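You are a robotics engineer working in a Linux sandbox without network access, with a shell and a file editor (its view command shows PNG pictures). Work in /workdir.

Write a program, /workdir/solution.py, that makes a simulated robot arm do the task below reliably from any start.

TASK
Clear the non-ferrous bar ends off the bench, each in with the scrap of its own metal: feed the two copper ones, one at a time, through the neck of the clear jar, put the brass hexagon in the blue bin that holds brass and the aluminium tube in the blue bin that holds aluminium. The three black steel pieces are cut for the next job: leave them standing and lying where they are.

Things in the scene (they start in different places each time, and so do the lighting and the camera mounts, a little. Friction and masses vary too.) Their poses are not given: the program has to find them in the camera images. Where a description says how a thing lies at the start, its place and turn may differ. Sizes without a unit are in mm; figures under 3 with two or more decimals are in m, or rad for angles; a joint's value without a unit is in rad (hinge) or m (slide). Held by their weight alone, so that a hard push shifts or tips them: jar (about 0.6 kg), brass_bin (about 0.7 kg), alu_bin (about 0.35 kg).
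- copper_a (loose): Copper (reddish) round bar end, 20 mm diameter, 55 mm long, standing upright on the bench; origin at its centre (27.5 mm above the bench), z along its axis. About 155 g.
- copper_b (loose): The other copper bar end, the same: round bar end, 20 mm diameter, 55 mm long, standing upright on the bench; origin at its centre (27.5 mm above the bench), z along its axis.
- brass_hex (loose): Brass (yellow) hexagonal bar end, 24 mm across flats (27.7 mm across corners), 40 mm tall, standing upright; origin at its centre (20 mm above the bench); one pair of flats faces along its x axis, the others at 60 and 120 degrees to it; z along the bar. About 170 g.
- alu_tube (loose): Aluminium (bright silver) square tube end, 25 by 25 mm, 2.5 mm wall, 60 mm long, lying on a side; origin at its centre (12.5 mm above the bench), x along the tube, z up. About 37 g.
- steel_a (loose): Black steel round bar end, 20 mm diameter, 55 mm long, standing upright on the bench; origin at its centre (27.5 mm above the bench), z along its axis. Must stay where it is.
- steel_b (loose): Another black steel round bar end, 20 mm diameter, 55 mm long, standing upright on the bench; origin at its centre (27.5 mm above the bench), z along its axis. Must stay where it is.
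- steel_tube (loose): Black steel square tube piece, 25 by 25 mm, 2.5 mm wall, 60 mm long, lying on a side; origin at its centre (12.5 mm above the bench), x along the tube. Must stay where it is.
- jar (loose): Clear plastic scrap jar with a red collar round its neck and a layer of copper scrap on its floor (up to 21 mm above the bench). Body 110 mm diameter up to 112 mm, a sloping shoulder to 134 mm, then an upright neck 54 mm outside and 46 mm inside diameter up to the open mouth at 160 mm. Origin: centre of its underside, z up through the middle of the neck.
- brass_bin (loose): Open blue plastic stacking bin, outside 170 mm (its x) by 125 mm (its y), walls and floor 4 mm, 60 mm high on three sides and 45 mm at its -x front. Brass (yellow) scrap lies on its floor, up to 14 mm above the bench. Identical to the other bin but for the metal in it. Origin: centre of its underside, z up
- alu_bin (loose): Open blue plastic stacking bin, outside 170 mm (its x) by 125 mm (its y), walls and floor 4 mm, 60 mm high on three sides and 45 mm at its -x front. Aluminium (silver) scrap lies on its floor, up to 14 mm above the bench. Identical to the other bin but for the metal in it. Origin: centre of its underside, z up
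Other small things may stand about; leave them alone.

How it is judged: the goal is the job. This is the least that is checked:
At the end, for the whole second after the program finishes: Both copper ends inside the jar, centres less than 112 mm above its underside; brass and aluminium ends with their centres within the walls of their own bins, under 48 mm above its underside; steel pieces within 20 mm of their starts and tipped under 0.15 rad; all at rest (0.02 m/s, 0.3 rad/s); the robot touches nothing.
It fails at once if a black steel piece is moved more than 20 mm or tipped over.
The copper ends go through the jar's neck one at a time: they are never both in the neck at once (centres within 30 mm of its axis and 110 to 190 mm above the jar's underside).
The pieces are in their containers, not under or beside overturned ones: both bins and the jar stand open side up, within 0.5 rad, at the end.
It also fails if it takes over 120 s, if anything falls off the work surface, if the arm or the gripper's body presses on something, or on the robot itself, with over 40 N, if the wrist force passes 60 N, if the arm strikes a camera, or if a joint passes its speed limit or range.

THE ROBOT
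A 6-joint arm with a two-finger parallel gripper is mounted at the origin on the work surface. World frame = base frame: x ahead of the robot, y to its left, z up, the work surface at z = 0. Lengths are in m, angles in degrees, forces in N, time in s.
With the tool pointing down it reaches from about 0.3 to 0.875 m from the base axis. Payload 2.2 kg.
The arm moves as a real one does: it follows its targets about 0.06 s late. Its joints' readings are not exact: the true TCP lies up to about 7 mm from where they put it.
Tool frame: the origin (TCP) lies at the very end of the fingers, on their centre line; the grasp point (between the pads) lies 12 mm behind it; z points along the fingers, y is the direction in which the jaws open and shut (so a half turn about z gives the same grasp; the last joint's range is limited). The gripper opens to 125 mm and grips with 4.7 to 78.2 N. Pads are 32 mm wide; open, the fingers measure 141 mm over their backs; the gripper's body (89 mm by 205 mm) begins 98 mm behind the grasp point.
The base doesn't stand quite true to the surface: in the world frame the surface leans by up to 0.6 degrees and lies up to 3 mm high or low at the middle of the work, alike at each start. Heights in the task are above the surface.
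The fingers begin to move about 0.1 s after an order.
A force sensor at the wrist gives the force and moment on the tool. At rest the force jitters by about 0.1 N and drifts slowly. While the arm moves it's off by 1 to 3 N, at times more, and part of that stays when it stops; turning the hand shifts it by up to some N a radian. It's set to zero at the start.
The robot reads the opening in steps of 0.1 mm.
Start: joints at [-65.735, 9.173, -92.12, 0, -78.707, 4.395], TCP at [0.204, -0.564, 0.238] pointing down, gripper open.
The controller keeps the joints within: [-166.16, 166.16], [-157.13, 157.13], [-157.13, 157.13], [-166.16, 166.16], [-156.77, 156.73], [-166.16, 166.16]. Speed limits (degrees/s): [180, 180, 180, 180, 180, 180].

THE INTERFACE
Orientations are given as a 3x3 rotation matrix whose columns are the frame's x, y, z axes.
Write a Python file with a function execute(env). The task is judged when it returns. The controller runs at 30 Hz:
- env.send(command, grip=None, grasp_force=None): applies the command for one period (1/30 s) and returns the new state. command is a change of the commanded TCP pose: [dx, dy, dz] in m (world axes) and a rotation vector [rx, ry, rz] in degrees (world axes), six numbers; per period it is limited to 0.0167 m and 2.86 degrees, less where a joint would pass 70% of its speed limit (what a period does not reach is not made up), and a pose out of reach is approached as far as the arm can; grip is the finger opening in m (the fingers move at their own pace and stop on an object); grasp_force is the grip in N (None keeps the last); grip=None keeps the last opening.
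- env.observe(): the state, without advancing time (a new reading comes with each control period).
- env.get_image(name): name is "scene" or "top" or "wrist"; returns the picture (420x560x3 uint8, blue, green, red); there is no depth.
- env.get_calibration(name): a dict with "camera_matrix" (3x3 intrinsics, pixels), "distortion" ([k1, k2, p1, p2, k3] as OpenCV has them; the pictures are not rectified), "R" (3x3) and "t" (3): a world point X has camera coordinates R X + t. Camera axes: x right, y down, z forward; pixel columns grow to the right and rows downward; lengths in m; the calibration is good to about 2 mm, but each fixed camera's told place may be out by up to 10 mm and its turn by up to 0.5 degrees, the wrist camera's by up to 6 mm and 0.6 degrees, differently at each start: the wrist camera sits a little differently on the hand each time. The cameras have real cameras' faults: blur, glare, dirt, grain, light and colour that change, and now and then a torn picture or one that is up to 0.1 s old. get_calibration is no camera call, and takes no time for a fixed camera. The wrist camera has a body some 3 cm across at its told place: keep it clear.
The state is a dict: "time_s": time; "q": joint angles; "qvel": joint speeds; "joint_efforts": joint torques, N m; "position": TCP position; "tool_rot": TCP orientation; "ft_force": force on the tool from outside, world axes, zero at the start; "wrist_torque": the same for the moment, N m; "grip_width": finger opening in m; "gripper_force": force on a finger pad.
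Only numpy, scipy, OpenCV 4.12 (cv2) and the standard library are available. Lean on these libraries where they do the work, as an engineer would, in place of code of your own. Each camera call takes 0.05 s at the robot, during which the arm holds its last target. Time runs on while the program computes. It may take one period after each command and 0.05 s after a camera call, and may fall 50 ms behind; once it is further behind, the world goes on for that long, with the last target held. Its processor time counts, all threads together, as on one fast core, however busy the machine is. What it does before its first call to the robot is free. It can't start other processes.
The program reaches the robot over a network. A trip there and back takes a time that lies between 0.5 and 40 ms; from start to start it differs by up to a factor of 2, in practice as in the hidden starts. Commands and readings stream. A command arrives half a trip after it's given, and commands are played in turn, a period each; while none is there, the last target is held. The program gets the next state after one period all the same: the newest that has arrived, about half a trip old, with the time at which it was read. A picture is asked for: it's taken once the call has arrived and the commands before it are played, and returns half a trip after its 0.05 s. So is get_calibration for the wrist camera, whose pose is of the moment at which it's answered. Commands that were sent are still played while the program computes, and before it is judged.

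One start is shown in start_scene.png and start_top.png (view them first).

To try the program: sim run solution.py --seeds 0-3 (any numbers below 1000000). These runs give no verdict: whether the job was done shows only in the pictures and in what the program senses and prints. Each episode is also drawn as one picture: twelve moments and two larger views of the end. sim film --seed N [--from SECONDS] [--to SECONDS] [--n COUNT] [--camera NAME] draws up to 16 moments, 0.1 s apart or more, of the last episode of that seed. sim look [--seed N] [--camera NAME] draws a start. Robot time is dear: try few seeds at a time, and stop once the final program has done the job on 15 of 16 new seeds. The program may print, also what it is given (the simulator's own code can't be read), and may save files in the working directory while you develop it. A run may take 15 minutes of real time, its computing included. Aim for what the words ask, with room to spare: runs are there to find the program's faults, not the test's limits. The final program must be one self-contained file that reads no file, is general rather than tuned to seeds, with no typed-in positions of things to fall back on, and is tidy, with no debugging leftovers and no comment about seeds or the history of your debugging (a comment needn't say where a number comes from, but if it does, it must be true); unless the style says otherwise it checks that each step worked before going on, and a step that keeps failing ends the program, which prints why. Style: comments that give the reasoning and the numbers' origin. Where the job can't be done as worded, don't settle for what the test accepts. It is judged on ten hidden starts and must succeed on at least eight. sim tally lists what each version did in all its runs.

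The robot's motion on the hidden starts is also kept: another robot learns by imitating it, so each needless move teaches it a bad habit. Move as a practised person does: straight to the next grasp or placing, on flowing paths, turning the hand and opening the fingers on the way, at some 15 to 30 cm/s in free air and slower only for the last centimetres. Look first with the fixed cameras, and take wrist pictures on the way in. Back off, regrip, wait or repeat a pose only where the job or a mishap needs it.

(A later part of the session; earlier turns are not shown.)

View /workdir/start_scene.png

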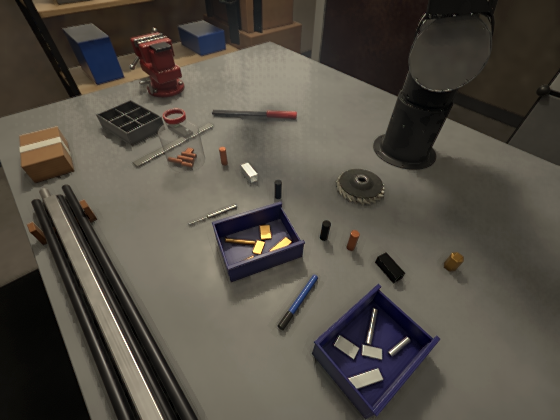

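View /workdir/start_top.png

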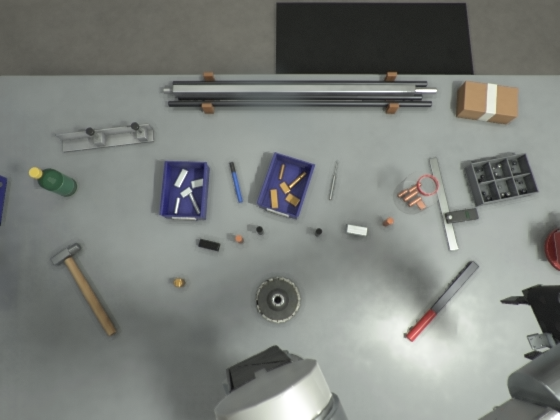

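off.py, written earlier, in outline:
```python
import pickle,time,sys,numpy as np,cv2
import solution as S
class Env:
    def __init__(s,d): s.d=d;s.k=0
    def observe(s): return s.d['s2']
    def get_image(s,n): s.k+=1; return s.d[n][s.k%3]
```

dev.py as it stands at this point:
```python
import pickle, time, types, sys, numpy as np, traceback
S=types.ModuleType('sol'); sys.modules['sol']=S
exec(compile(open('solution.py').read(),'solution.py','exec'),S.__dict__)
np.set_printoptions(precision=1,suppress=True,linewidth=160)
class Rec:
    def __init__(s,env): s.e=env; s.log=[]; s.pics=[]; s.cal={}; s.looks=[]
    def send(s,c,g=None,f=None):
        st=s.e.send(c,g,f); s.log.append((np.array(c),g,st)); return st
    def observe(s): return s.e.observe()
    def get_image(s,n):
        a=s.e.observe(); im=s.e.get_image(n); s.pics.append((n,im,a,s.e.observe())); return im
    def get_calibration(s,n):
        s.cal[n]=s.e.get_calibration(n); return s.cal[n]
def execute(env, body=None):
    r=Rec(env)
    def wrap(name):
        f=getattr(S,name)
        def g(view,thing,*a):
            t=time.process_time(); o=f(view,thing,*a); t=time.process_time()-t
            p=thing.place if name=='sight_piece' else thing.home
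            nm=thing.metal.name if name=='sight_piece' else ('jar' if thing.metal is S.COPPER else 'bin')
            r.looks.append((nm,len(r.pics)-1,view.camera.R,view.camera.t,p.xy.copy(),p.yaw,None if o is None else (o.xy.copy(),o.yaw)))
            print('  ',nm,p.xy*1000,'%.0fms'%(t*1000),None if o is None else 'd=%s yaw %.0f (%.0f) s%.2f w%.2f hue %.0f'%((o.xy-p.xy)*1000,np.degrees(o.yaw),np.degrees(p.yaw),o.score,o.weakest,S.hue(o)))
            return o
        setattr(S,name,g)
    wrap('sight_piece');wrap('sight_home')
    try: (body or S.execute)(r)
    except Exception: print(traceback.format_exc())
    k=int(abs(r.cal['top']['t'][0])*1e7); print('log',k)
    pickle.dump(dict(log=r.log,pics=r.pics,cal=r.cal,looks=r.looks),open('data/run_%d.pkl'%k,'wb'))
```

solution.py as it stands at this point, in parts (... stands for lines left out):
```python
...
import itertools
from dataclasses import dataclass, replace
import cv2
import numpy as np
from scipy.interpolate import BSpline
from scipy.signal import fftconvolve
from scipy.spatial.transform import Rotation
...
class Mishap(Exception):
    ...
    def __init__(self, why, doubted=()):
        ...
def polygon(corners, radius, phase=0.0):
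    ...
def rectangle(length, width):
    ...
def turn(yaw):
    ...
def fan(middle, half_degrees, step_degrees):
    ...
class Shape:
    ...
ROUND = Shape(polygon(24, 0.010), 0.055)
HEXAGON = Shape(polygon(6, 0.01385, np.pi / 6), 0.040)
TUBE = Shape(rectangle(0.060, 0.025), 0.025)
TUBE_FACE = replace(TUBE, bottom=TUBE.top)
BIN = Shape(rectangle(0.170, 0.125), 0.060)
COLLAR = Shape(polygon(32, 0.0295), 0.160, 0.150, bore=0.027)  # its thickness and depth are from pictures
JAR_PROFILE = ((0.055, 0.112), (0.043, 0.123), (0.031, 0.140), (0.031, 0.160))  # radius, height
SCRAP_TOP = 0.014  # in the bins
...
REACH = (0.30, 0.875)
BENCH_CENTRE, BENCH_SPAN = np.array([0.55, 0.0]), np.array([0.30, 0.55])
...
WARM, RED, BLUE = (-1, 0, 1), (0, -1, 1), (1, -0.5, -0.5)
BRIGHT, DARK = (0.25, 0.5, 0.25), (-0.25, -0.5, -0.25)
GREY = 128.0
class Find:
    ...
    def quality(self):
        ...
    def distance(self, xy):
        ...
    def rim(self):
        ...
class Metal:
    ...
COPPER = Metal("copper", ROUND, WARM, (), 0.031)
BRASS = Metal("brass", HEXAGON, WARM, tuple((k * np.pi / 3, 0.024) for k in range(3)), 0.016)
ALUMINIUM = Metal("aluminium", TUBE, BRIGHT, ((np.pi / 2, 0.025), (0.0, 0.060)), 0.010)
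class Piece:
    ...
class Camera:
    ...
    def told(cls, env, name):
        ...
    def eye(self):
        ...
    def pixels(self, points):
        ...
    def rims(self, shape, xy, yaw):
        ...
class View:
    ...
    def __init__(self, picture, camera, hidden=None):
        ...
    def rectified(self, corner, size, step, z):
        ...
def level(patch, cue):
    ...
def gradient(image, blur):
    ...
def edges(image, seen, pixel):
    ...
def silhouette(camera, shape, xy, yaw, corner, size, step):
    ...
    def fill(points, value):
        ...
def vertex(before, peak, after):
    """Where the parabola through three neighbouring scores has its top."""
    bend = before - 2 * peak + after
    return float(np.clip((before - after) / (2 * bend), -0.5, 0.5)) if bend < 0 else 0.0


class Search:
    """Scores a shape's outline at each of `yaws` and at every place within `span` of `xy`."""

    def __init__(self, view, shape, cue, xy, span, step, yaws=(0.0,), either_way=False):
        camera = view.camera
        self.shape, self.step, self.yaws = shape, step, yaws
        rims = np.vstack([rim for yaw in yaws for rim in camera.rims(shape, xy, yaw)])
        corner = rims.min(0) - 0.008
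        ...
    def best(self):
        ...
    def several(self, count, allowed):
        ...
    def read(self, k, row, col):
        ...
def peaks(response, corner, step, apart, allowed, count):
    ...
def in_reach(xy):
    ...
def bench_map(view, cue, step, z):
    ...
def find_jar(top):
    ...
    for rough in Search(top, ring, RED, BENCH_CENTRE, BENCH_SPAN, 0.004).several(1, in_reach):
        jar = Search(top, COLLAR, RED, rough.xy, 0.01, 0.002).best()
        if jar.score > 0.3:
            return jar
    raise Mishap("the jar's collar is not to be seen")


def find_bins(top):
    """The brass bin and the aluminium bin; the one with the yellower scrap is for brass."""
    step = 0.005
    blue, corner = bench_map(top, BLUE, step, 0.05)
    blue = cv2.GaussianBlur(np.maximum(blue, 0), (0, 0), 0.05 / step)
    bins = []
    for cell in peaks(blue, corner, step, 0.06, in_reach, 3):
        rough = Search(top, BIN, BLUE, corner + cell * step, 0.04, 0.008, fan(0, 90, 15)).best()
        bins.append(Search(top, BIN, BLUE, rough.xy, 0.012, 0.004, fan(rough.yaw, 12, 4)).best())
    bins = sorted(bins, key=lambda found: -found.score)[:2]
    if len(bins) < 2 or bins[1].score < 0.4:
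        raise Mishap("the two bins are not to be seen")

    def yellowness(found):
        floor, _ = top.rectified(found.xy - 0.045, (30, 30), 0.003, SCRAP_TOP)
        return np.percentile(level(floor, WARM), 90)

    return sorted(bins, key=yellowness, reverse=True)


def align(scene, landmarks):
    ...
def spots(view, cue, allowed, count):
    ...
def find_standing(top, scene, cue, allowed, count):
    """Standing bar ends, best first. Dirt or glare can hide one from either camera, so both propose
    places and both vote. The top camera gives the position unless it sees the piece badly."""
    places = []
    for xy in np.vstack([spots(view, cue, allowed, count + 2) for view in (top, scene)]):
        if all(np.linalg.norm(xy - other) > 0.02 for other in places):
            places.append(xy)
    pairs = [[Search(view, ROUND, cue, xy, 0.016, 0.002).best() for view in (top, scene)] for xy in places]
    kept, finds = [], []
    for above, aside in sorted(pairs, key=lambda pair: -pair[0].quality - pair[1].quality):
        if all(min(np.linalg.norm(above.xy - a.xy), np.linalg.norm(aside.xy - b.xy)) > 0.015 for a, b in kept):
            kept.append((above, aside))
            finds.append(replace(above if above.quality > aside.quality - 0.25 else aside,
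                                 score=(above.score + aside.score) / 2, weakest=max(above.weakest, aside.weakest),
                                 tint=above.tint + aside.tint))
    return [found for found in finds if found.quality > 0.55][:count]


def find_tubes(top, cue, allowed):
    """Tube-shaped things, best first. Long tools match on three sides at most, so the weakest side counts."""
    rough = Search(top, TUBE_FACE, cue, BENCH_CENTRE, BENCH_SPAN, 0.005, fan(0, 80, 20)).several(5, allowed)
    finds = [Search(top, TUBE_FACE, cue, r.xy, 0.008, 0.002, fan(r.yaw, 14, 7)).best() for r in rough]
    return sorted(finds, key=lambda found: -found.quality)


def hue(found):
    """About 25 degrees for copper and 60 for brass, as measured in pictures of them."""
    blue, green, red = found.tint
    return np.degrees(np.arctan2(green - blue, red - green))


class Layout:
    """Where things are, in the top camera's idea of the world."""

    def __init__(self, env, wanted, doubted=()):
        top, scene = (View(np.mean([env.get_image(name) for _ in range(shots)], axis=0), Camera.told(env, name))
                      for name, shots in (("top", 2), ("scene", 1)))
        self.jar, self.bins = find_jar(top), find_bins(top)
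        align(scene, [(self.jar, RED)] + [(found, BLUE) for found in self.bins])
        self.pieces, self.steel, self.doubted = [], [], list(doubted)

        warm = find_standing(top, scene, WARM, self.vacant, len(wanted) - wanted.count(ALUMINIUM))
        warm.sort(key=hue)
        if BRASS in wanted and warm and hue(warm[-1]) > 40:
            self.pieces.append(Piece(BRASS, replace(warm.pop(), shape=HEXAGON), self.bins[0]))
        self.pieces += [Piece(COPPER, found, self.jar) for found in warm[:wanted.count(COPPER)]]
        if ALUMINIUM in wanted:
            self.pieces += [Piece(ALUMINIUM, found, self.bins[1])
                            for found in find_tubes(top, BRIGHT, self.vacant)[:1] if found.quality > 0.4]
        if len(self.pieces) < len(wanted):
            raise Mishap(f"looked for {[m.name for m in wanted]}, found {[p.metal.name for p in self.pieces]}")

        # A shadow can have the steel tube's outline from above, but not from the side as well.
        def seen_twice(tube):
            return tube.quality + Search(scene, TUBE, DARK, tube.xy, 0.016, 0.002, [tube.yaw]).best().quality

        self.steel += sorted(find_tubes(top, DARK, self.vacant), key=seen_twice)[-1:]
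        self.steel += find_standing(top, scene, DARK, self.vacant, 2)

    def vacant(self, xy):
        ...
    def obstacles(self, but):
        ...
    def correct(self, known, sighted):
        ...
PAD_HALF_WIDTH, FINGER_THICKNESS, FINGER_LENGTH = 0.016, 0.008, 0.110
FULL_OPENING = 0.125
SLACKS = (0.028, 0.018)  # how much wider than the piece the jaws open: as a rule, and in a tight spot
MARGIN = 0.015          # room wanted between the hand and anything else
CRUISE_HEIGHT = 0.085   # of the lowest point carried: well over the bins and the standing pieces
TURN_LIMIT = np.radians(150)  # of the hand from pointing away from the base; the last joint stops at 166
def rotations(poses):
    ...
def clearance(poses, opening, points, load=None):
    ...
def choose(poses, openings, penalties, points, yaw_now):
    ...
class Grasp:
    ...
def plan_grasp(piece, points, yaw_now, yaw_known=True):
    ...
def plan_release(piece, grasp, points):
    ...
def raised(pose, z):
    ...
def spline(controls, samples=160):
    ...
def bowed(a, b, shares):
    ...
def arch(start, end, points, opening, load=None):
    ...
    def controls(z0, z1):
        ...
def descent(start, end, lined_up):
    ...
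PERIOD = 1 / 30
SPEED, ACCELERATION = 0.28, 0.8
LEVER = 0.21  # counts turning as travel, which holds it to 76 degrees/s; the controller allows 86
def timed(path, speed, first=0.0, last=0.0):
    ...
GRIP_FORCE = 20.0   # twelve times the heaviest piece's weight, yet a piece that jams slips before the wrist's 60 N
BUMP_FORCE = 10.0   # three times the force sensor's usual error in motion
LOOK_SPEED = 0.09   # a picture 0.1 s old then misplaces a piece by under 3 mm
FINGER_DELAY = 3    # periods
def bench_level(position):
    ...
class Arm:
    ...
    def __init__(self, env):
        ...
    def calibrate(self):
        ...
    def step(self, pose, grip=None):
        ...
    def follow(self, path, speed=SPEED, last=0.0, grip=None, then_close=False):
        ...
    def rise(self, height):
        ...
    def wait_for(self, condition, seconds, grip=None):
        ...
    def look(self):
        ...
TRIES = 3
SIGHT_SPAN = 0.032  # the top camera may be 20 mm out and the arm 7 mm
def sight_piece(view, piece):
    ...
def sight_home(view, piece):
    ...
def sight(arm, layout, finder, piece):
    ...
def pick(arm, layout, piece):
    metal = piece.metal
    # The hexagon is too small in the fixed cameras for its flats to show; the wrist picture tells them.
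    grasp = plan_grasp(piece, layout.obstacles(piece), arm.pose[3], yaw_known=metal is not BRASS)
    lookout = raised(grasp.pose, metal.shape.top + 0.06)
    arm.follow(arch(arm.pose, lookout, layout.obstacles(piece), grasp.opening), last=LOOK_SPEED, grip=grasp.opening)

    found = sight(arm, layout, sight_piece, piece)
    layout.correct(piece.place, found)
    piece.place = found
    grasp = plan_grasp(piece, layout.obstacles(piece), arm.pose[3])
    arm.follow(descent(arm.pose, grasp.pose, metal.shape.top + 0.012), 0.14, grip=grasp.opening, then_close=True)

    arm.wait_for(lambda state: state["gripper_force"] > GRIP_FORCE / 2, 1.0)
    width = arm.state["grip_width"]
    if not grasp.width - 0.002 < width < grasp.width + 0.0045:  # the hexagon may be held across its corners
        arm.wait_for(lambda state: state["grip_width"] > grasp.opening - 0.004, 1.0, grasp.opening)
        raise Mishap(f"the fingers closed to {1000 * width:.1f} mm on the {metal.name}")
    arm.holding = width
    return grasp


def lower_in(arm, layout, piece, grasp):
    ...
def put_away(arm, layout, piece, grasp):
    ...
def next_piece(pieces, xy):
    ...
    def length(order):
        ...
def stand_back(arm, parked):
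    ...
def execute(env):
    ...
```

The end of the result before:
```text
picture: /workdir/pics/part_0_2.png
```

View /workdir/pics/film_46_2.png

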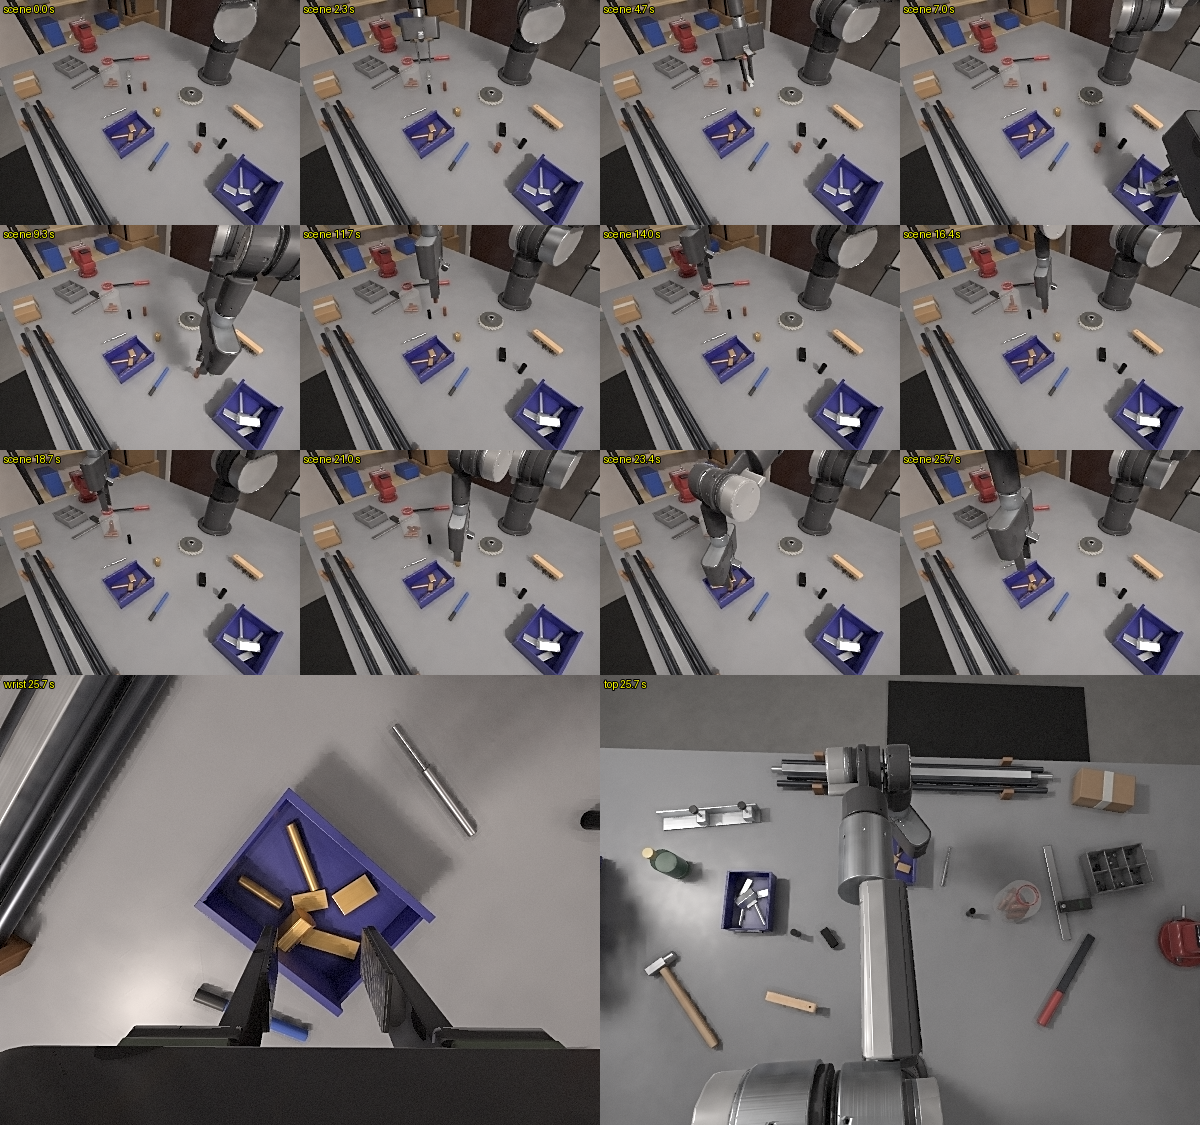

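```bash
cd /workdir; sim film --seed 2 --from 23.3 --to 24.8 --n 16 --camera wrist; sim film --seed 8 --from 21.0 --to 22.5 --n 16 --camera wrist; sim film --seed 0 --from 11.5 --to 14.5 --n 16 --camera scene
```

View /workdir/pics/part_1_2.png

View /workdir/pics/part_3_0.png

```text
picture: /workdir/pics/part_1_2.png
picture: /workdir/pics/part_2_8.png
picture: /workdir/pics/part_3_0.png
```

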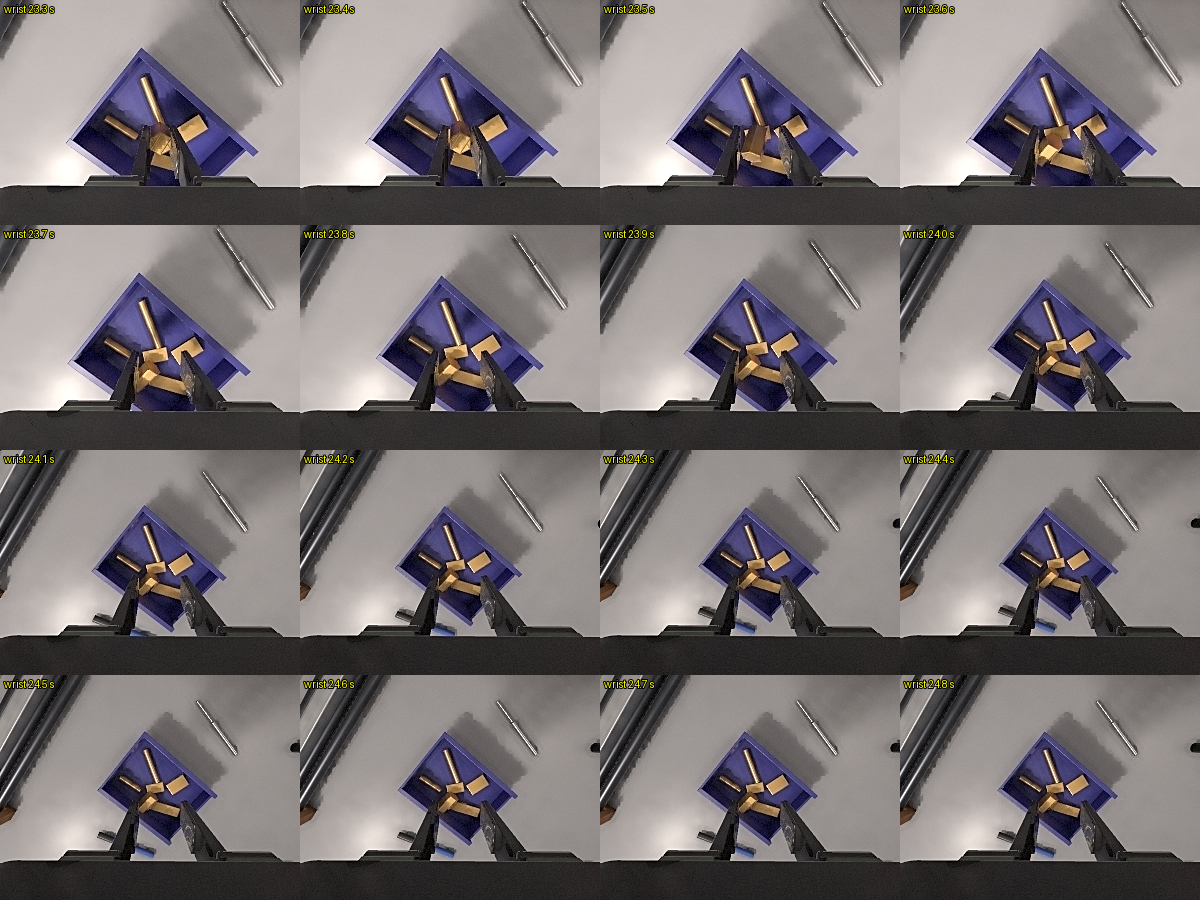

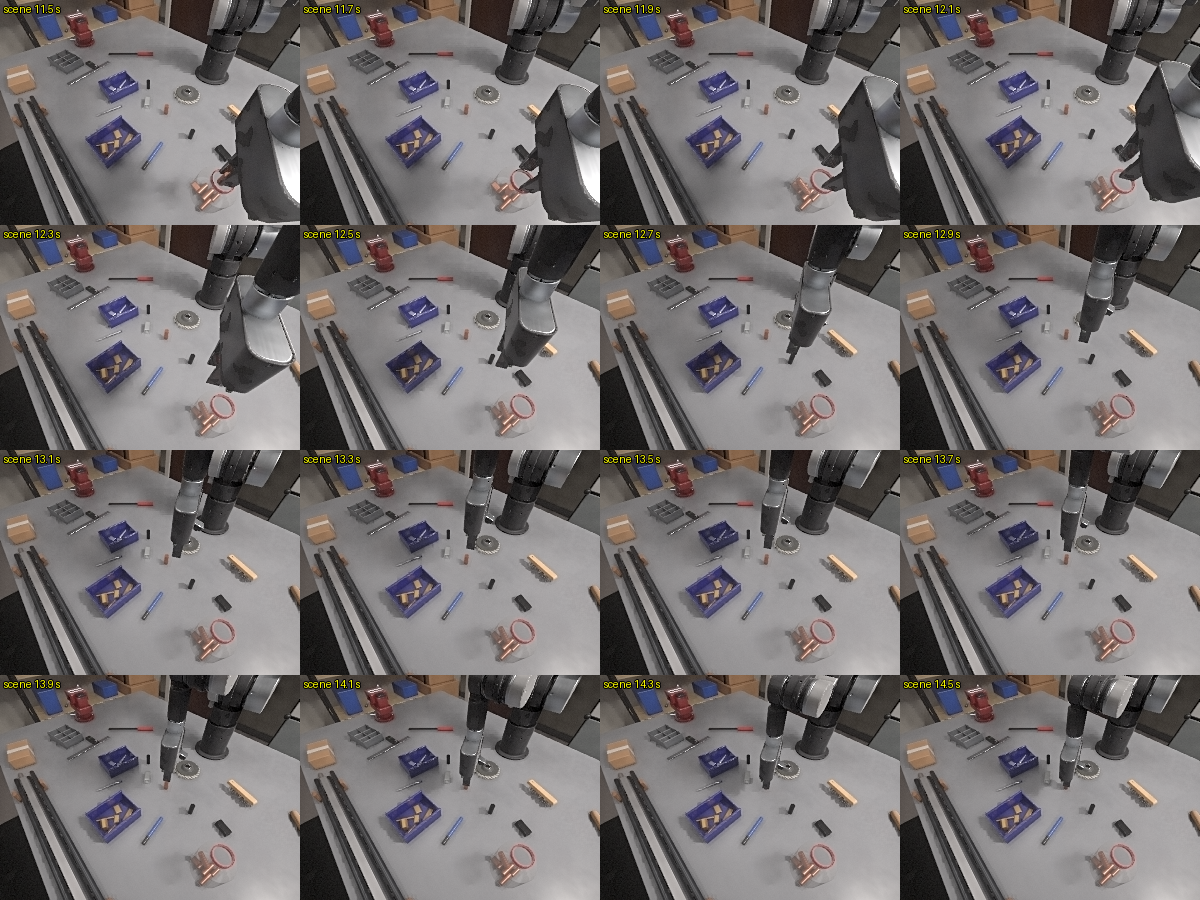

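```bash
cd /workdir; cat > fault.py <<'E'
exec(open('dev.py').read().replace('def execute(','def run('))
from dataclasses import replace
def execute(env):
    sp,sh=S.sight_piece,S.sight_home; n={'p':0,'j':0}
    def p(view,piece):
        n['p']+=1; o=sp(view,piece)
        if n['p'] in (1,2): return None
        if n['p']==4:
            x=-view.camera.R[1,:2]; o=replace(o,xy=o.xy+0.031*x/np.linalg.norm(x))
        return o
    def h(view,piece):
        o=sh(view,piece)
        if piece.metal is S.COPPER:
            n['j']+=1
            if n['j']==1: o=replace(o,xy=o.xy+[0.021,0])
        return o
    S.sight_piece,S.sight_home=p,h
    run(env)
E
sim run fault.py --seeds 6 --film; python3 - <<'E'
from off import *
o=[]
for d in D:
    e=Env(d);L=S.Layout(e,[S.COPPER,S.COPPER,S.BRASS,S.ALUMINIUM]);c=S.Camera.told(e,'scene').eye
    o.append([*c,np.hypot(*c[:2]),min(np.linalg.norm(t.xy-c[:2]) for t in L.bins+[L.jar]),max(np.linalg.norm(t.xy) for t in L.bins+[L.jar])])
print(np.min(o,0)*1000,np.max(o,0)*1000)
E
```

```text
seed 6: ran (40.46 s, 0.23 s of it while the program computed)
  peaks (forces smoothed over 0.04 s; joint_speed as a share of its limit): {'wrist_N': 21.67, 'joint_speed': 0.28}
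  printed:
       copper [502.4 -43.8] 8ms None
       copper [502.4 -43.8] 8ms None
       copper [502.4 -43.8] 4ms d=[-3.   6.8] yaw 0 (0) s0.89 w0.82 hue 20
       jar [ 621.9 -340.8] 12ms d=[23.5  3.9] yaw 0 (0) s0.54 w0.45 hue -7
    the hand met something (17 N); lifting to try again
       jar [ 645.4 -336.9] 12ms d=[-20.9  -0.5] yaw 0 (0) s0.50 w0.37 hue -9
       jar [ 624.5 -337.3] 12ms d=[-0.3 -0.5] yaw 0 (0) s0.50 w0.45 hue -5
    10.2 s: copper put away
       copper [525.4  91.8] 8ms d=[  7.6 -33.7] yaw 0 (0) s0.90 w0.82 hue 32
    14.7 s: the fingers closed to 0.4 mm on the copper
       copper [526.6  83.7] 4ms d=[-4.4  3.1] yaw 0 (0) s0.93 w0.88 hue 30
       jar [ 621.8 -344.4] 4ms d=[2.3 7.2] yaw 0 (0) s0.52 w0.47 hue -5
       jar [ 624.  -337.2] 12ms d=[ 0.  -1.1] yaw 0 (0) s0.53 w0.49 hue 6
    26.6 s: copper put away
       brass [ 377.8 -202.1] 16ms d=[-0.2  0.9] yaw -0 (0) s0.87 w0.75 hue 60
       bin [527.9 359.6] 16ms d=[-1.3 -6.9] yaw 16 (16) s0.57 w0.11 hue -86
       bin [526.6 352.7] 12ms d=[-0.1 -0. ] yaw 16 (16) s0.45 w0.02 hue -94
    33.3 s: brass put away
       aluminium [460.6 199.3] 28ms d=[3.7 3.6] yaw -64 (-65) s0.89 w0.79 hue 86
       bin [694.9  23.5] 12ms d=[-5.9 -1.5] yaw -18 (-18) s0.55 w0.13 hue -91
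       bin [689.   22.1] 12ms d=[ 0.  -0.9] yaw -18 (-18) s0.44 w0.00 hue -97
    38.2 s: aluminium put away
    log 213088
seed 6 drawn, picture: /workdir/pics/film_48_6.png
1 run
[779.5 301.9 540.4 839.9 125.5 634.4] [822.5 351.6 585.  885.1 315.5 736.9]
```

```bash
cd /workdir; python3 - <<'E'
exec(open('ed.py').read())
rep("if BRASS in wanted and warm and hue(warm[-1]) > 40:","if BRASS in wanted and warm:")
rep('''    if not grasp.width - 0.002 < width < grasp.width + 0.0045:  # the hexagon may be held across its corners
''','''    # The hexagon may be held across its corners, but must not pass for a copper end, 4 mm thinner.
    if not -0.002 < width - grasp.width < (0.0045 if metal is BRASS else 0.003):
''')
save()
E
cat > off3.py <<'E'
from off import *
src=open('solution.py').read().replace("    kept, finds = [], []","    kept, finds = [], []; LOG.append(kept)").replace("    return sorted(finds, key=lambda found: -found.quality)","    LOG.append(sorted(f.quality for f in finds)[::-1]); return sorted(finds, key=lambda found: -found.quality)")
S.LOG=[];exec(src,S.__dict__)
R=[]
for d in D:
  for k in range(3):
    e=Env(d);e.k=k;S.LOG.clear();L=S.Layout(e,[S.COPPER,S.COPPER,S.BRASS,S.ALUMINIUM])
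    w=[a.quality+b.quality for a,b in S.LOG[0]]+[0];t=S.LOG[1];kk=[a.quality+b.quality for a,b in S.LOG[3]]+[0]
    h=sorted(S.hue(p.place) for p in L.pieces[:3])
    R.append([w[2],w[3],w[2]-w[3],t[0],t[1],t[0]-t[1],kk[1],kk[2],kk[1]-kk[2],(h[2]-h[1])/100,L.jar.score,min(b.score for b in L.bins)])
np.set_printoptions(precision=2);R=np.array(R);print('w3 w4 dw t1 t2 dt k2 k3 dk dh jar bin');print(R.min(0));print(np.percentile(R,10,0));print(R.max(0));print(R.argmin(0)//3)
E
python3 off3.py; awk 'length>120' solution.py; sed -n '/^# ---.*the hand and its paths/,$p' solution.py
```

```text
w3 w4 dw t1 t2 dt k2 k3 dk dh jar bin
[1.06 0.24 0.51 0.72 0.24 0.26 1.56 0.49 0.08 0.1  0.6  0.75]
[1.37 0.38 0.78 0.89 0.3  0.37 1.7  1.22 0.27 0.26 0.63 0.81]
[1.88 0.96 1.47 0.97 0.65 0.7  1.93 1.65 1.28 0.53 0.88 0.94]
[ 0  1 37 11 35 22 23 21 23 38  9  3]
    return Grasp(poses[i], width[i], width[i] + slack[i], ((-radius, -width[i] / 2, 0), (radius, width[i] / 2, overhang)))
    return spline([start, raised(start, start[2] - drop), raised(end, lined_up + 2 * drop), over, (over + end) / 2, end])
        found = Search(view, TUBE_FACE, BRIGHT, place.xy, SIGHT_SPAN, 0.001, fan(place.yaw, 8, 4), either_way=True).best()
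        found = Search(view, metal.shape, WARM, place.xy, SIGHT_SPAN, 0.001, fan(0, 35, 10) if metal.grips else [0.0]).best()
        arm.follow(spline([arm.pose, raised(over, over[2] - 0.02), over, over, *bowed(over, parked, (0.25, 0.5, 0.75)), parked]))
# ------------------------------------------------------------------ the hand and its paths
# A pose is (x, y, z, yaw, lean): the hand points down with its x axis (the camera's side) at `yaw`,
# and leans about the line of the jaws.

PAD_HALF_WIDTH, FINGER_THICKNESS, FINGER_LENGTH = 0.016, 0.008, 0.110
FULL_OPENING = 0.125
SLACKS = (0.028, 0.018)  # how much wider than the piece the jaws open: as a rule, and in a tight spot
MARGIN = 0.015          # room wanted between the hand and anything else
CRUISE_HEIGHT = 0.085   # of the lowest point carried: well over the bins and the standing pieces
TURN_LIMIT = np.radians(150)  # of the hand from pointing away from the base; the last joint stops at 166


def rotations(poses):
    poses = np.atleast_2d(poses)
    return Rotation.from_euler("ZYX", np.c_[poses[:, 3:5], np.full(len(poses), np.pi)])


def clearance(poses, opening, points, load=None):
    """For each pose, the distance from the hand (and its load, a box) to the nearest of the points."""
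    jaw = opening / 2
    boxes = [((-PAD_HALF_WIDTH, -jaw - FINGER_THICKNESS, -FINGER_LENGTH), (PAD_HALF_WIDTH, jaw + FINGER_THICKNESS, 0)),
             ((-0.0445, -0.1025, -0.4), (0.0445, 0.1025, -FINGER_LENGTH)),  # the gripper's body
             ((0.0, -0.04, -0.4), (0.105, 0.02, -0.18))]                    # the wrist camera at its told place
    local = (points - poses[:, None, :3]) @ rotations(poses).as_matrix()
    gaps = []
    for low, high in boxes + ([load] if load else []):
        outside = np.maximum(low - local, local - high)
        gaps.append(np.linalg.norm(np.maximum(outside, 0), axis=-1) + np.minimum(outside.max(-1), 0))
    return np.min(gaps, axis=(0, 2))


def choose(poses, openings, penalties, points, yaw_now):
    """Index of the pose that best trades room, on the way down as well, against turning the hand."""
    points = points[np.linalg.norm(points[:, :2] - poses[0, :2], axis=1) < 0.16]
    twist = np.abs(poses[:, 3] - np.arctan2(poses[:, 1], poses[:, 0]))
    usable = twist < TURN_LIMIT
    room = np.full(len(poses), MARGIN + 0.003)
    for opening in np.unique(openings[usable]) if len(points) else ():
        these = usable & (openings == opening)
        for rise in 0.0, 0.04:
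            room[these] = np.minimum(room[these], clearance(poses[these] + [0, 0, rise, 0, 0], opening, points))
    # A millimetre of room is worth 0.2 rad of turning, so room decides wherever it is short.
    # A wrist twisted past a quarter turn costs too: it would have to unwind for a later grasp.
    cost = np.abs(poses[:, 3] - yaw_now) + 1.2 * np.maximum(twist - np.pi / 2, 0) + penalties - 200 * room
    return int(np.where(usable, cost, np.inf).argmin())


@dataclass
class Grasp:
    pose: np.ndarray
    width: float
    opening: float
    load: tuple  # the box that the piece fills in the hand's frame, below the fingertips


def plan_grasp(piece, points, yaw_now, yaw_known=True):
    """The tube leaves the hand little choice of yaw, so beside the jar, which is taller than the fingers
    are long, the hand may have to take it by its ends or lean away. Both cost extra."""
    metal, place = piece.metal, piece.place
    radius = np.linalg.norm(metal.shape.plan[0])
    if metal.grips and yaw_known:
        grips = [(place.yaw + jaws + np.pi / 2 + k * np.pi, width) for jaws, width in metal.grips for k in range(-3, 2)]
    else:
        grips = [(yaw, metal.grips[0][1] if metal.grips else 2 * radius) for yaw in fan(yaw_now, 120, 15)]
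    leans = fan(0, 24, 12) if metal is ALUMINIUM else [0.0]
    yaw, width, lean, slack = np.array([(*grip, a, b) for grip in grips for a in leans for b in SLACKS]).T
    z = metal.grip_height + PAD_HALF_WIDTH * np.abs(np.sin(lean))  # leaning dips one corner of the pads
    poses = np.c_[np.tile(place.xy, (len(z), 1)), z, yaw, lean]
    penalties = 4 * np.abs(lean) + 1.8 * (width > width.min()) + 0.8 * (slack < SLACKS[0])
    i = choose(poses, width + slack, penalties, points, yaw_now)
    overhang = z[i] + radius * abs(np.sin(lean[i]))
    return Grasp(poses[i], width[i], width[i] + slack[i], ((-radius, -width[i] / 2, 0), (radius, width[i] / 2, overhang)))


def plan_release(piece, grasp, points):
    """In the jar the fingertips stop 10 mm over the mouth, with the copper's end 21 mm down the neck.
    In a bin the piece stops 4 mm over the highest scrap."""
    z = COLLAR.top + 0.010 if piece.metal is COPPER else grasp.load[1][2] + SCRAP_TOP + 0.004
    poses = np.array([[*piece.home.xy, z, yaw, 0.0] for yaw in fan(grasp.pose[3], 120, 15)])
    return poses[choose(poses, np.full(len(poses), grasp.opening), 0.0, points, grasp.pose[3])]


def raised(pose, z):
    return np.array([pose[0], pose[1], z, pose[3], pose[4]])


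def spline(controls, samples=160):
    knots = np.r_[0, 0, 0, np.linspace(0, 1, len(controls) - 2), 1, 1, 1]
    return BSpline(knots, np.array(controls), 3)(np.linspace(0, 1, samples))


def bowed(a, b, shares):
    """Poses part of the way from a to b, pushed outwards where the straight line passes too near the base."""
    poses = np.array([a + (b - a) * share for share in shares])
    poses[:, :2] *= np.maximum(1, (REACH[0] + 0.06) / np.linalg.norm(poses[:, :2], axis=1, keepdims=True))
    return poses


def arch(start, end, points, opening, load=None):
    """The lowest smooth path with room to spare that leaves `start` upwards and comes down on `end`.
    The hand turns on the level part."""
    distance = max(np.linalg.norm(end[:2] - start[:2]), 1e-6)
    share = min(0.07 / distance, 1 / 3)
    cruise = CRUISE_HEIGHT + (load[1][2] if load else 0.0)
    # From well above everything there is no need to rise first.
    first = start[2] if start[2] > COLLAR.top + 0.06 else max(start[2] + 0.035, cruise)
    last = max(end[2] + 0.025, cruise)

    def controls(z0, z1):
        a, b = raised(start, z0), raised(end, z1)
        return [start, (start + a) / 2, a, *bowed(a, b, (share, 0.5, 1 - share)), b, (b + end) / 2, end]

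    best_shortfall, best = np.inf, None
    lifts = sorted(itertools.product(np.arange(0, 0.18, 0.035), repeat=2), key=lambda pair: sum(pair) + max(pair) / 9)
    for lift0, lift1 in lifts:
        path = spline(controls(first + lift0, last + lift1), 50)
        room = clearance(path, opening, points, load)
        # Either end may lie closer to something than the margin; there the room only has to grow.
        wanted = np.minimum.reduce([np.full(len(path), MARGIN)] + [
            room[i] - 0.002 + 0.1 * np.linalg.norm(path[:, :3] - path[i, :3], axis=1) for i in (0, -1)])
        shortfall = (wanted - room).max()
        if shortfall < best_shortfall:
            best_shortfall, best = shortfall, (first + lift0, last + lift1)
        if shortfall <= 0:
            break
    return spline(controls(*best))


def descent(start, end, lined_up):
    """Straight down from `start`, sliding over to be right above `end` by the height `lined_up`."""
    over = raised(end, lined_up)
    drop = (start[2] - lined_up) / 4
    return spline([start, raised(start, start[2] - drop), raised(end, lined_up + 2 * drop), over, (over + end) / 2, end])


PERIOD = 1 / 30
SPEED, ACCELERATION = 0.28, 0.8
LEVER = 0.21  # counts turning as travel, which holds it to 76 degrees/s; the controller allows 86


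def timed(path, speed, first=0.0, last=0.0):
    """One pose a period along a path, from speed `first` to speed `last`, easing off in the bends."""
    scaled = path * [1, 1, 1, LEVER, LEVER]
    along = np.r_[0, np.cumsum(np.linalg.norm(np.diff(scaled, axis=0), axis=1) + 1e-9)]
    s = np.linspace(0, along[-1], max(int(along[-1] / 0.002), 8))
    poses = np.column_stack([np.interp(s, along, column) for column in path.T])
    ds = s[1]
    bend = np.linalg.norm(np.gradient(np.gradient(poses[:, :3], ds, axis=0), ds, axis=0), axis=1)
    squared = np.minimum(speed ** 2, 1.3 * ACCELERATION / np.maximum(bend, 1e-6))
    squared[0], squared[-1] = first ** 2, last ** 2
    ramp = 2 * ACCELERATION * s
    squared = np.minimum.accumulate(squared - ramp) + ramp
    squared = np.minimum.accumulate((squared + ramp)[::-1])[::-1] - ramp
    v = np.sqrt(np.maximum(squared, 0))
    t = np.r_[0, np.cumsum(2 * ds / (v[1:] + v[:-1]))]
    ticks = np.linspace(0, t[-1], int(np.ceil(t[-1] / PERIOD)) + 1)[1:]
    return np.column_stack([np.interp(ticks, t, column) for column in poses.T])


# ------------------------------------------------------------------ the robot

GRIP_FORCE = 20.0   # twelve times the heaviest piece's weight, yet a piece that jams slips before the wrist's 60 N
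BUMP_FORCE = 10.0   # three times the force sensor's usual error in motion
LOOK_SPEED = 0.09   # a picture 0.1 s old then misplaces a piece by under 3 mm
FINGER_DELAY = 3    # periods


def bench_level(position):
    """The bench's height in the arm's own readings, as measured by touching it with the fingertips."""
    return np.array([0.0, 0.0, -0.0036 + 0.005 * position[1]])


class Arm:
    """Keeps the commanded pose, with heights counted from the bench."""

    def __init__(self, env):
        self.env = env
        self.state = env.observe()
        position, R = self.state["position"], self.state["tool_rot"]
        self.pose = np.array([*(position - bench_level(position)), np.arctan2(R[1][0], R[0][0]), 0.0])
        self.speed = 0.0
        self.holding = None  # the width of what is in the hand
        self.camera = self.calibrate()

    def calibrate(self):
        """The wrist camera in the hand's frame. Its told place is up to 6 mm out, so it is shifted until
        the outline of the open fingertips fits the picture. The outline was measured in such pictures."""
        told = Camera.told(self.env, "wrist")
        camera = replace(told, R=told.R @ self.state["tool_rot"], t=told.R @ self.state["position"] + told.t)
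        view = View(self.env.get_image("wrist"), camera)
        slope = gradient(level(view.picture[..., :3], BRIGHT), 1.3)
        slope /= np.hypot(np.abs(slope), 12)

        corners = np.array([[0.016, 0.0078, -0.047], [0.015, 0.0072, -0.002], [0.015, 0, -0.002],
                            [-0.015, 0, -0.002], [-0.016, 0, -0.047]]) + [0, FULL_OPENING / 2, 0]
        finger = np.vstack([np.linspace(a, b, n, endpoint=False)
                            for a, b, n in zip(corners, corners[1:], (12, 3, 12, 12))])
        outline = np.array([finger, finger[::-1] * [1, -1, 1]])
        uv = camera.pixels(outline) @ [1, 1j]
        outward = 1j * np.sign(np.gradient(uv, axis=1))
        per_metre = np.array([camera.pixels(outline - 1e-3 * axis) @ [1, 1j] - uv for axis in np.eye(3)]) / 1e-3
        across, along = np.arange(-8, 9) / 1000, np.arange(-6, 7, 3) / 1000
        shifts = np.array(list(itertools.product(across, across, along)))
        moved = uv + np.tensordot(shifts, per_metre, 1)
        found = slope[np.round(moved.imag).astype(int), np.round(moved.real).astype(int)]
        scores = (found * outward.conj()).real.mean(axis=(1, 2))
        if scores.max() < 0.3:
            return camera
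        return replace(camera, t=camera.t - camera.R @ shifts[scores.argmax()])

    def step(self, pose, grip=None):
        shift = pose[:3] + bench_level(pose) - self.pose[:3] - bench_level(self.pose)
        spin = (rotations(pose) * rotations(self.pose).inv()).as_rotvec(degrees=True)[0]
        self.state = self.env.send([*shift, *spin], grip, GRIP_FORCE)
        self.pose = pose

    def follow(self, path, speed=SPEED, last=0.0, grip=None, then_close=False):
        """Runs along a path, stopping short if the hand meets something or loses its load."""
        poses, self.speed = timed(path, speed, self.speed, last), 0.0
        resting = np.array(self.state["ft_force"])
        for k, pose in enumerate(poses):
            self.step(pose, 0.0 if then_close and k >= len(poses) - FINGER_DELAY else grip)
            force = self.state["ft_force"] - resting
            if force[2] > BUMP_FORCE or np.linalg.norm(force) > 2 * BUMP_FORCE:
                self.step(raised(pose, pose[2] + 0.012))  # the target is already past the point of contact
                raise Mishap(f"the hand met something ({np.linalg.norm(force):.0f} N)")
            if self.holding and self.state["grip_width"] < self.holding - 0.006:
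                self.holding = None
                raise Mishap("the piece slipped out of the hand")
            resting += 0.1 * force  # follows the sensor's slow errors
        self.speed = last

    def rise(self, height):
        self.speed = 0.0
        for pose in timed(np.array([self.pose, raised(self.pose, self.pose[2] + height)]), 0.18):
            self.step(pose)

    def wait_for(self, condition, seconds, grip=None):
        for _ in range(int(seconds / PERIOD)):
            self.step(self.pose, grip)
            if condition(self.state):
                return True
        return False

    def look(self):
        """A wrist picture, placed midway between the readings before and after it, with the fingers masked."""
        before = self.state
        picture = self.env.get_image("wrist")
        self.state = self.env.observe()
        position = (before["position"] + self.state["position"]) / 2 - bench_level(self.pose)
        R = self.camera.R @ np.transpose(self.state["tool_rot"])
        jaw = self.state["grip_width"] / 2
        hidden = np.zeros(picture.shape[:2], np.uint8)
        boxes = [((-0.017, 0.017), (side * jaw, side * (jaw + FINGER_THICKNESS + 0.001)), (0.001, -FINGER_LENGTH))
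                 for side in (1, -1)]
        for box in boxes:
            corners = self.camera.pixels(np.array(list(itertools.product(*box))))
            cv2.fillConvexPoly(hidden, cv2.convexHull(np.int32(corners)), 1)
        return View(picture, replace(self.camera, R=R, t=self.camera.t - R @ position), hidden)


# ------------------------------------------------------------------ the job

TRIES = 3
SIGHT_SPAN = 0.032  # the top camera may be 20 mm out and the arm 7 mm


def sight_piece(view, piece):
    metal, place = piece.metal, piece.place
    if metal is ALUMINIUM:  # from close by its face may mirror something darker than the bench
        found = Search(view, TUBE_FACE, BRIGHT, place.xy, SIGHT_SPAN, 0.001, fan(place.yaw, 8, 4), either_way=True).best()
    else:
        found = Search(view, metal.shape, WARM, place.xy, SIGHT_SPAN, 0.001, fan(0, 35, 10) if metal.grips else [0.0]).best()
    return found if found.score > 0.45 else None


def sight_home(view, piece):
    """The fingers and their load hide a third or more of the container's rim, hence the low score asked."""
    home = piece.home
    cue, step = (RED, 0.001) if piece.metal is COPPER else (BLUE, 0.002)
    found = Search(view, home.shape, cue, home.xy, SIGHT_SPAN, step, [home.yaw]).best()
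    return found if found.score > 0.25 else None


def sight(arm, layout, finder, piece):
    """One picture in passing is the rule. If it fails, one at rest, in case it was torn or blurred; then
    one from a little way off, in case dirt or glare lies on that part of the lens."""
    found = finder(arm.look(), piece)
    if not found:
        arm.speed = 0.0
        arm.wait_for(lambda state: np.abs(state["qvel"]).max() < 2, 0.3)
        found = finder(arm.look(), piece)
    if not found:
        aside = np.array([arm.pose + [0.06 * np.cos(a), 0.06 * np.sin(a), 0.04, 0, 0]
                          for a in fan(arm.pose[3] + np.pi, 60, 30)])
        room = clearance(aside, arm.state["grip_width"], layout.obstacles(piece))
        arm.follow(np.array([arm.pose, aside[room.argmax()]]), 0.15)
        found = finder(arm.look(), piece)
    if not found and arm.holding:
        raise Mishap(f"the wrist camera does not see the container for the {piece.metal.name}")
    if not found:
        raise Mishap(f"the wrist camera does not see the {piece.metal.name}", [piece.place])
    return found


def pick(arm, layout, piece):
    metal = piece.metal
    # The hexagon is too small in the fixed cameras for its flats to show; the wrist picture tells them.
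    grasp = plan_grasp(piece, layout.obstacles(piece), arm.pose[3], yaw_known=metal is not BRASS)
    lookout = raised(grasp.pose, metal.shape.top + 0.06)
    arm.follow(arch(arm.pose, lookout, layout.obstacles(piece), grasp.opening), last=LOOK_SPEED, grip=grasp.opening)

    found = sight(arm, layout, sight_piece, piece)
    layout.correct(piece.place, found)
    piece.place = found
    grasp = plan_grasp(piece, layout.obstacles(piece), arm.pose[3])
    arm.follow(descent(arm.pose, grasp.pose, metal.shape.top + 0.012), 0.14, grip=grasp.opening, then_close=True)

    arm.wait_for(lambda state: state["gripper_force"] > GRIP_FORCE / 2, 1.0)
    width = arm.state["grip_width"]
    # The hexagon may be held across its corners, but must not pass for a copper end, 4 mm thinner.
    if not -0.002 < width - grasp.width < (0.0045 if metal is BRASS else 0.003):
        arm.wait_for(lambda state: state["grip_width"] > grasp.opening - 0.004, 1.0, grasp.opening)
        raise Mishap(f"the fingers closed to {1000 * width:.1f} mm on the {metal.name}")
    arm.holding = width
    return grasp


def lower_in(arm, layout, piece, grasp):
    """Carries the piece into its container, and checks in a picture that it is there."""
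    points = layout.obstacles(piece)
    release = plan_release(piece, grasp, points)
    entering = piece.home.shape.top + grasp.load[1][2]  # the hand's height when the piece reaches the rim
    lookout = raised(release, entering + 0.03)
    arm.follow(arch(arm.pose, lookout, points, grasp.width, grasp.load), last=LOOK_SPEED)

    layout.correct(piece.home, sight(arm, layout, sight_home, piece))
    release[:2] = piece.home.xy
    if piece.metal is COPPER:
        arm.follow(descent(arm.pose, release, entering + 0.008), LOOK_SPEED)
    else:
        arm.follow(descent(arm.pose, release, entering - 0.008), 0.16)

    # The neck leaves the copper 13 mm each way; a bin leaves the tube 26 mm. If the picture shows no
    # rim at all, it is enough that the hand came all the way down without meeting anything.
    found = sight_home(arm.look(), piece)
    if found and np.linalg.norm(found.xy - release[:2]) > (0.013 if piece.metal is COPPER else 0.026):
        layout.correct(piece.home, found)
        raise Mishap(f"the {piece.metal.name} is not in the middle of its container")


def put_away(arm, layout, piece, grasp):
    for _ in range(TRIES):
        try:
            lower_in(arm, layout, piece, grasp)
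            break
        except Mishap as mishap:
            if not arm.holding:
                raise
            print(f"{mishap}; lifting to try again")
            arm.rise(0.04)
    else:
        raise Mishap(f"the {piece.metal.name} will not go into its container")
    if not arm.wait_for(lambda state: state["grip_width"] > grasp.width + 0.008, 1.0, grasp.opening):
        raise Mishap("the fingers do not open")
    arm.holding = None


def next_piece(pieces, xy):
    """The first of the shortest round. Copper goes last only if it must: it may roll in the jar for a while."""
    def length(order):
        stops = [xy] + [stop.xy for piece in order for stop in (piece.place, piece.home)]
        return np.linalg.norm(np.diff(stops, axis=0), axis=1).sum() + 10 * (order[-1].metal is COPPER)

    return min(itertools.permutations(pieces), key=length)[0]


def stand_back(arm, parked):
    """Takes the arm out of the fixed cameras' way, over the top of the jar."""
    if not np.allclose(arm.pose, parked):
        over = raised(arm.pose, max(arm.pose[2], parked[2]))
        arm.rise(0.03)
        arm.follow(spline([arm.pose, raised(over, over[2] - 0.02), over, over, *bowed(over, parked, (0.25, 0.5, 0.75)), parked]))


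def execute(env):
    arm = Arm(env)
    parked = arm.pose
    wanted = [COPPER, COPPER, BRASS, ALUMINIUM]
    doubted = ()
    # After a mishap things may have moved, so each new try begins with a fresh look at the bench.
    for _ in range(TRIES):
        try:
            stand_back(arm, parked)
            layout = Layout(env, wanted, doubted)
            while layout.pieces:
                piece = next_piece(layout.pieces, arm.pose[:2])
                put_away(arm, layout, piece, pick(arm, layout, piece))
                layout.pieces.remove(piece)
                wanted.remove(piece.metal)
                print(f"{arm.state['time_s']:.1f} s: {piece.metal.name} put away")
            arm.rise(0.12)
            return
        except Mishap as mishap:
            print(f"{arm.state['time_s']:.1f} s: {mishap}")
            doubted = mishap.doubted
            if arm.holding:
                break
    print(f"Giving up; not put away: {', '.join(metal.name for metal in wanted)}")
```

```bash
cd /workdir; python3 - <<'E'
exec(open('ed.py').read())
between("def sight_piece","def sight_home",'''def sight_piece(view, piece):
    metal, place = piece.metal, piece.place
    if metal is ALUMINIUM:
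        # Its face is nearly always brighter than the bench, which tells it from its own shadow.
        # Only if it mirrors something dark are edges of either sense allowed.
        search = (view, TUBE_FACE, metal.cue, place.xy, SIGHT_SPAN, 0.001, fan(place.yaw, 8, 4))
        found = Search(*search).best()
        if found.score < 0.55:
            found = Search(*search, either_way=True).best()
    else:
        yaws = fan(0, 35, 10) if metal is BRASS else [0.0]
        found = Search(view, metal.shape, metal.cue, place.xy, SIGHT_SPAN, 0.001, yaws).best()
    return found if found.score > 0.5 else None


''')
rep('''    return Grasp(poses[i], width[i], width[i] + slack[i], ((-radius, -width[i] / 2, 0), (radius, width[i] / 2, overhang)))
''','''    load = (-radius, -width[i] / 2, 0.0), (radius, width[i] / 2, overhang)
    return Grasp(poses[i], width[i], width[i] + slack[i], load)
''')
rep('''    return spline([start, raised(start, start[2] - drop), raised(end, lined_up + 2 * drop), over, (over + end) / 2, end])
''','''    slide = [raised(start, start[2] - drop), raised(end, lined_up + 2 * drop)]
    return spline([start, *slide, over, (over + end) / 2, end])
''')
rep('''        over = raised(arm.pose, max(arm.pose[2], parked[2]))
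        arm.rise(0.03)
        arm.follow(spline([arm.pose, raised(over, over[2] - 0.02), over, over, *bowed(over, parked, (0.25, 0.5, 0.75)), parked]))
''','''        arm.rise(0.03)
        over = raised(arm.pose, max(arm.pose[2] + 0.02, parked[2]))
        arm.follow(spline([arm.pose, over, over, *bowed(over, parked, (0.25, 0.5, 0.75)), parked]))
''')
rep("GRIP_FORCE = 20.0   # twelve times the heaviest piece's weight, yet a piece that jams slips before the wrist's 60 N","GRIP_FORCE = 20.0   # twelve times the heaviest piece's weight, yet light enough for a jammed piece to slip")
rep("            arm.rise(0.12)\n","            arm.rise(0.12)  # clear of the bin; takes 0.9 s, in which the last piece settles\n")
rep('''def find_bins(top):''','''def find_bins(top):''')
rep('''    lookout = raised(grasp.pose, metal.shape.top + 0.06)
''','''    lookout = raised(grasp.pose, metal.shape.top + 0.06)  # leaves room to slide over on the way down
''')
rep('''    """Scores a shape's outline at each of `yaws` and at every place within `span` of `xy`."""
''','''    """Scores a shape's outline at each of `yaws` and at every place within `span` of `xy`. The score is
    the mean agreement between the outline's inward normals and the edges of the colour cue under it.
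    The picture is laid on the plane of the shape's top, where moving the shape only shifts its outline."""
''')
rep('''class Layout:
    """Where things are, in the top camera's idea of the world."""''','''class Layout:
    """Where things are: first as the fixed cameras see them, then as the wrist camera corrects them.
    Each kind of thing is looked for only where nothing surer has been found. The scores asked of a find
    are half to two thirds of what true ones got in trial pictures, to allow for glare and dirt."""''')
save()
E
cat > off4.py <<'E'
import glob,pickle,numpy as np,solution as S
for f in glob.glob('data/run_*.pkl'):
    r=pickle.load(open(f,'rb'));c=r['cal']['wrist']
    for nm,i,R,t,xy,yaw,o in r['looks']:
        if nm=='aluminium':
            v=S.View(r['pics'][i][1],S.Camera(np.array(c['camera_matrix']),np.array(c['distortion']),R,t))
            a=S.sight_piece(v,S.Piece(S.ALUMINIUM,S.Find(S.TUBE,xy,yaw,0,0,None),None)); print(f,round(a.score,2),np.round((a.xy-o[0])*1000,1))
E
python3 off4.py; awk 'length>120' solution.py; sim run solution.py --seeds 1000-1003 --film
```

```text
data/run_194721.pkl 0.96 [0. 0.]
data/run_88688.pkl 0.88 [0.1 0.2]
data/run_15945.pkl 0.92 [-0.2 -0.3]
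data/run_213088.pkl 0.92 [-0. -0.]
data/run_373471.pkl 0.94 [0.1 0. ]
seed 1000: ran (26.73 s, 0.2 s of it while the program computed)
  peaks (forces smoothed over 0.04 s; joint_speed as a share of its limit): {'wrist_N': 4.91, 'joint_speed': 0.36}
  printed:
    7.3 s: brass put away
    12.8 s: copper put away
    17.4 s: copper put away
    24.5 s: aluminium put away
seed 1001: ran (24.57 s, 0.32 s of it while the program computed)
  peaks (forces smoothed over 0.04 s; joint_speed as a share of its limit): {'wrist_N': 4.85, 'joint_speed': 0.24}
  printed:
    5.8 s: copper put away
    10.6 s: copper put away
    16.6 s: brass put away
    22.4 s: aluminium put away
seed 1002: ran (25.2 s, 0.23 s of it while the program computed)
  peaks (forces smoothed over 0.04 s; joint_speed as a share of its limit): {'wrist_N': 4.86, 'joint_speed': 0.26}
  printed:
    6.4 s: copper put away
    11.5 s: copper put away
    16.5 s: aluminium put away
    23.0 s: brass put away
seed 1003: ran (25.76 s, 0.27 s of it while the program computed)
  peaks (forces smoothed over 0.04 s; joint_speed as a share of its limit): {'wrist_N': 5.0, 'joint_speed': 0.32}
  printed:
    5.6 s: copper put away
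    11.9 s: aluminium put away
    18.1 s: copper put away
    23.5 s: brass put away
seed 1000 drawn, picture: /workdir/pics/film_52_1000.png
seed 1001 drawn, picture: /workdir/pics/film_52_1001.png
seed 1002 drawn, picture: /workdir/pics/film_52_1002.png
seed 1003 drawn, picture: /workdir/pics/film_52_1003.png
4 run
```

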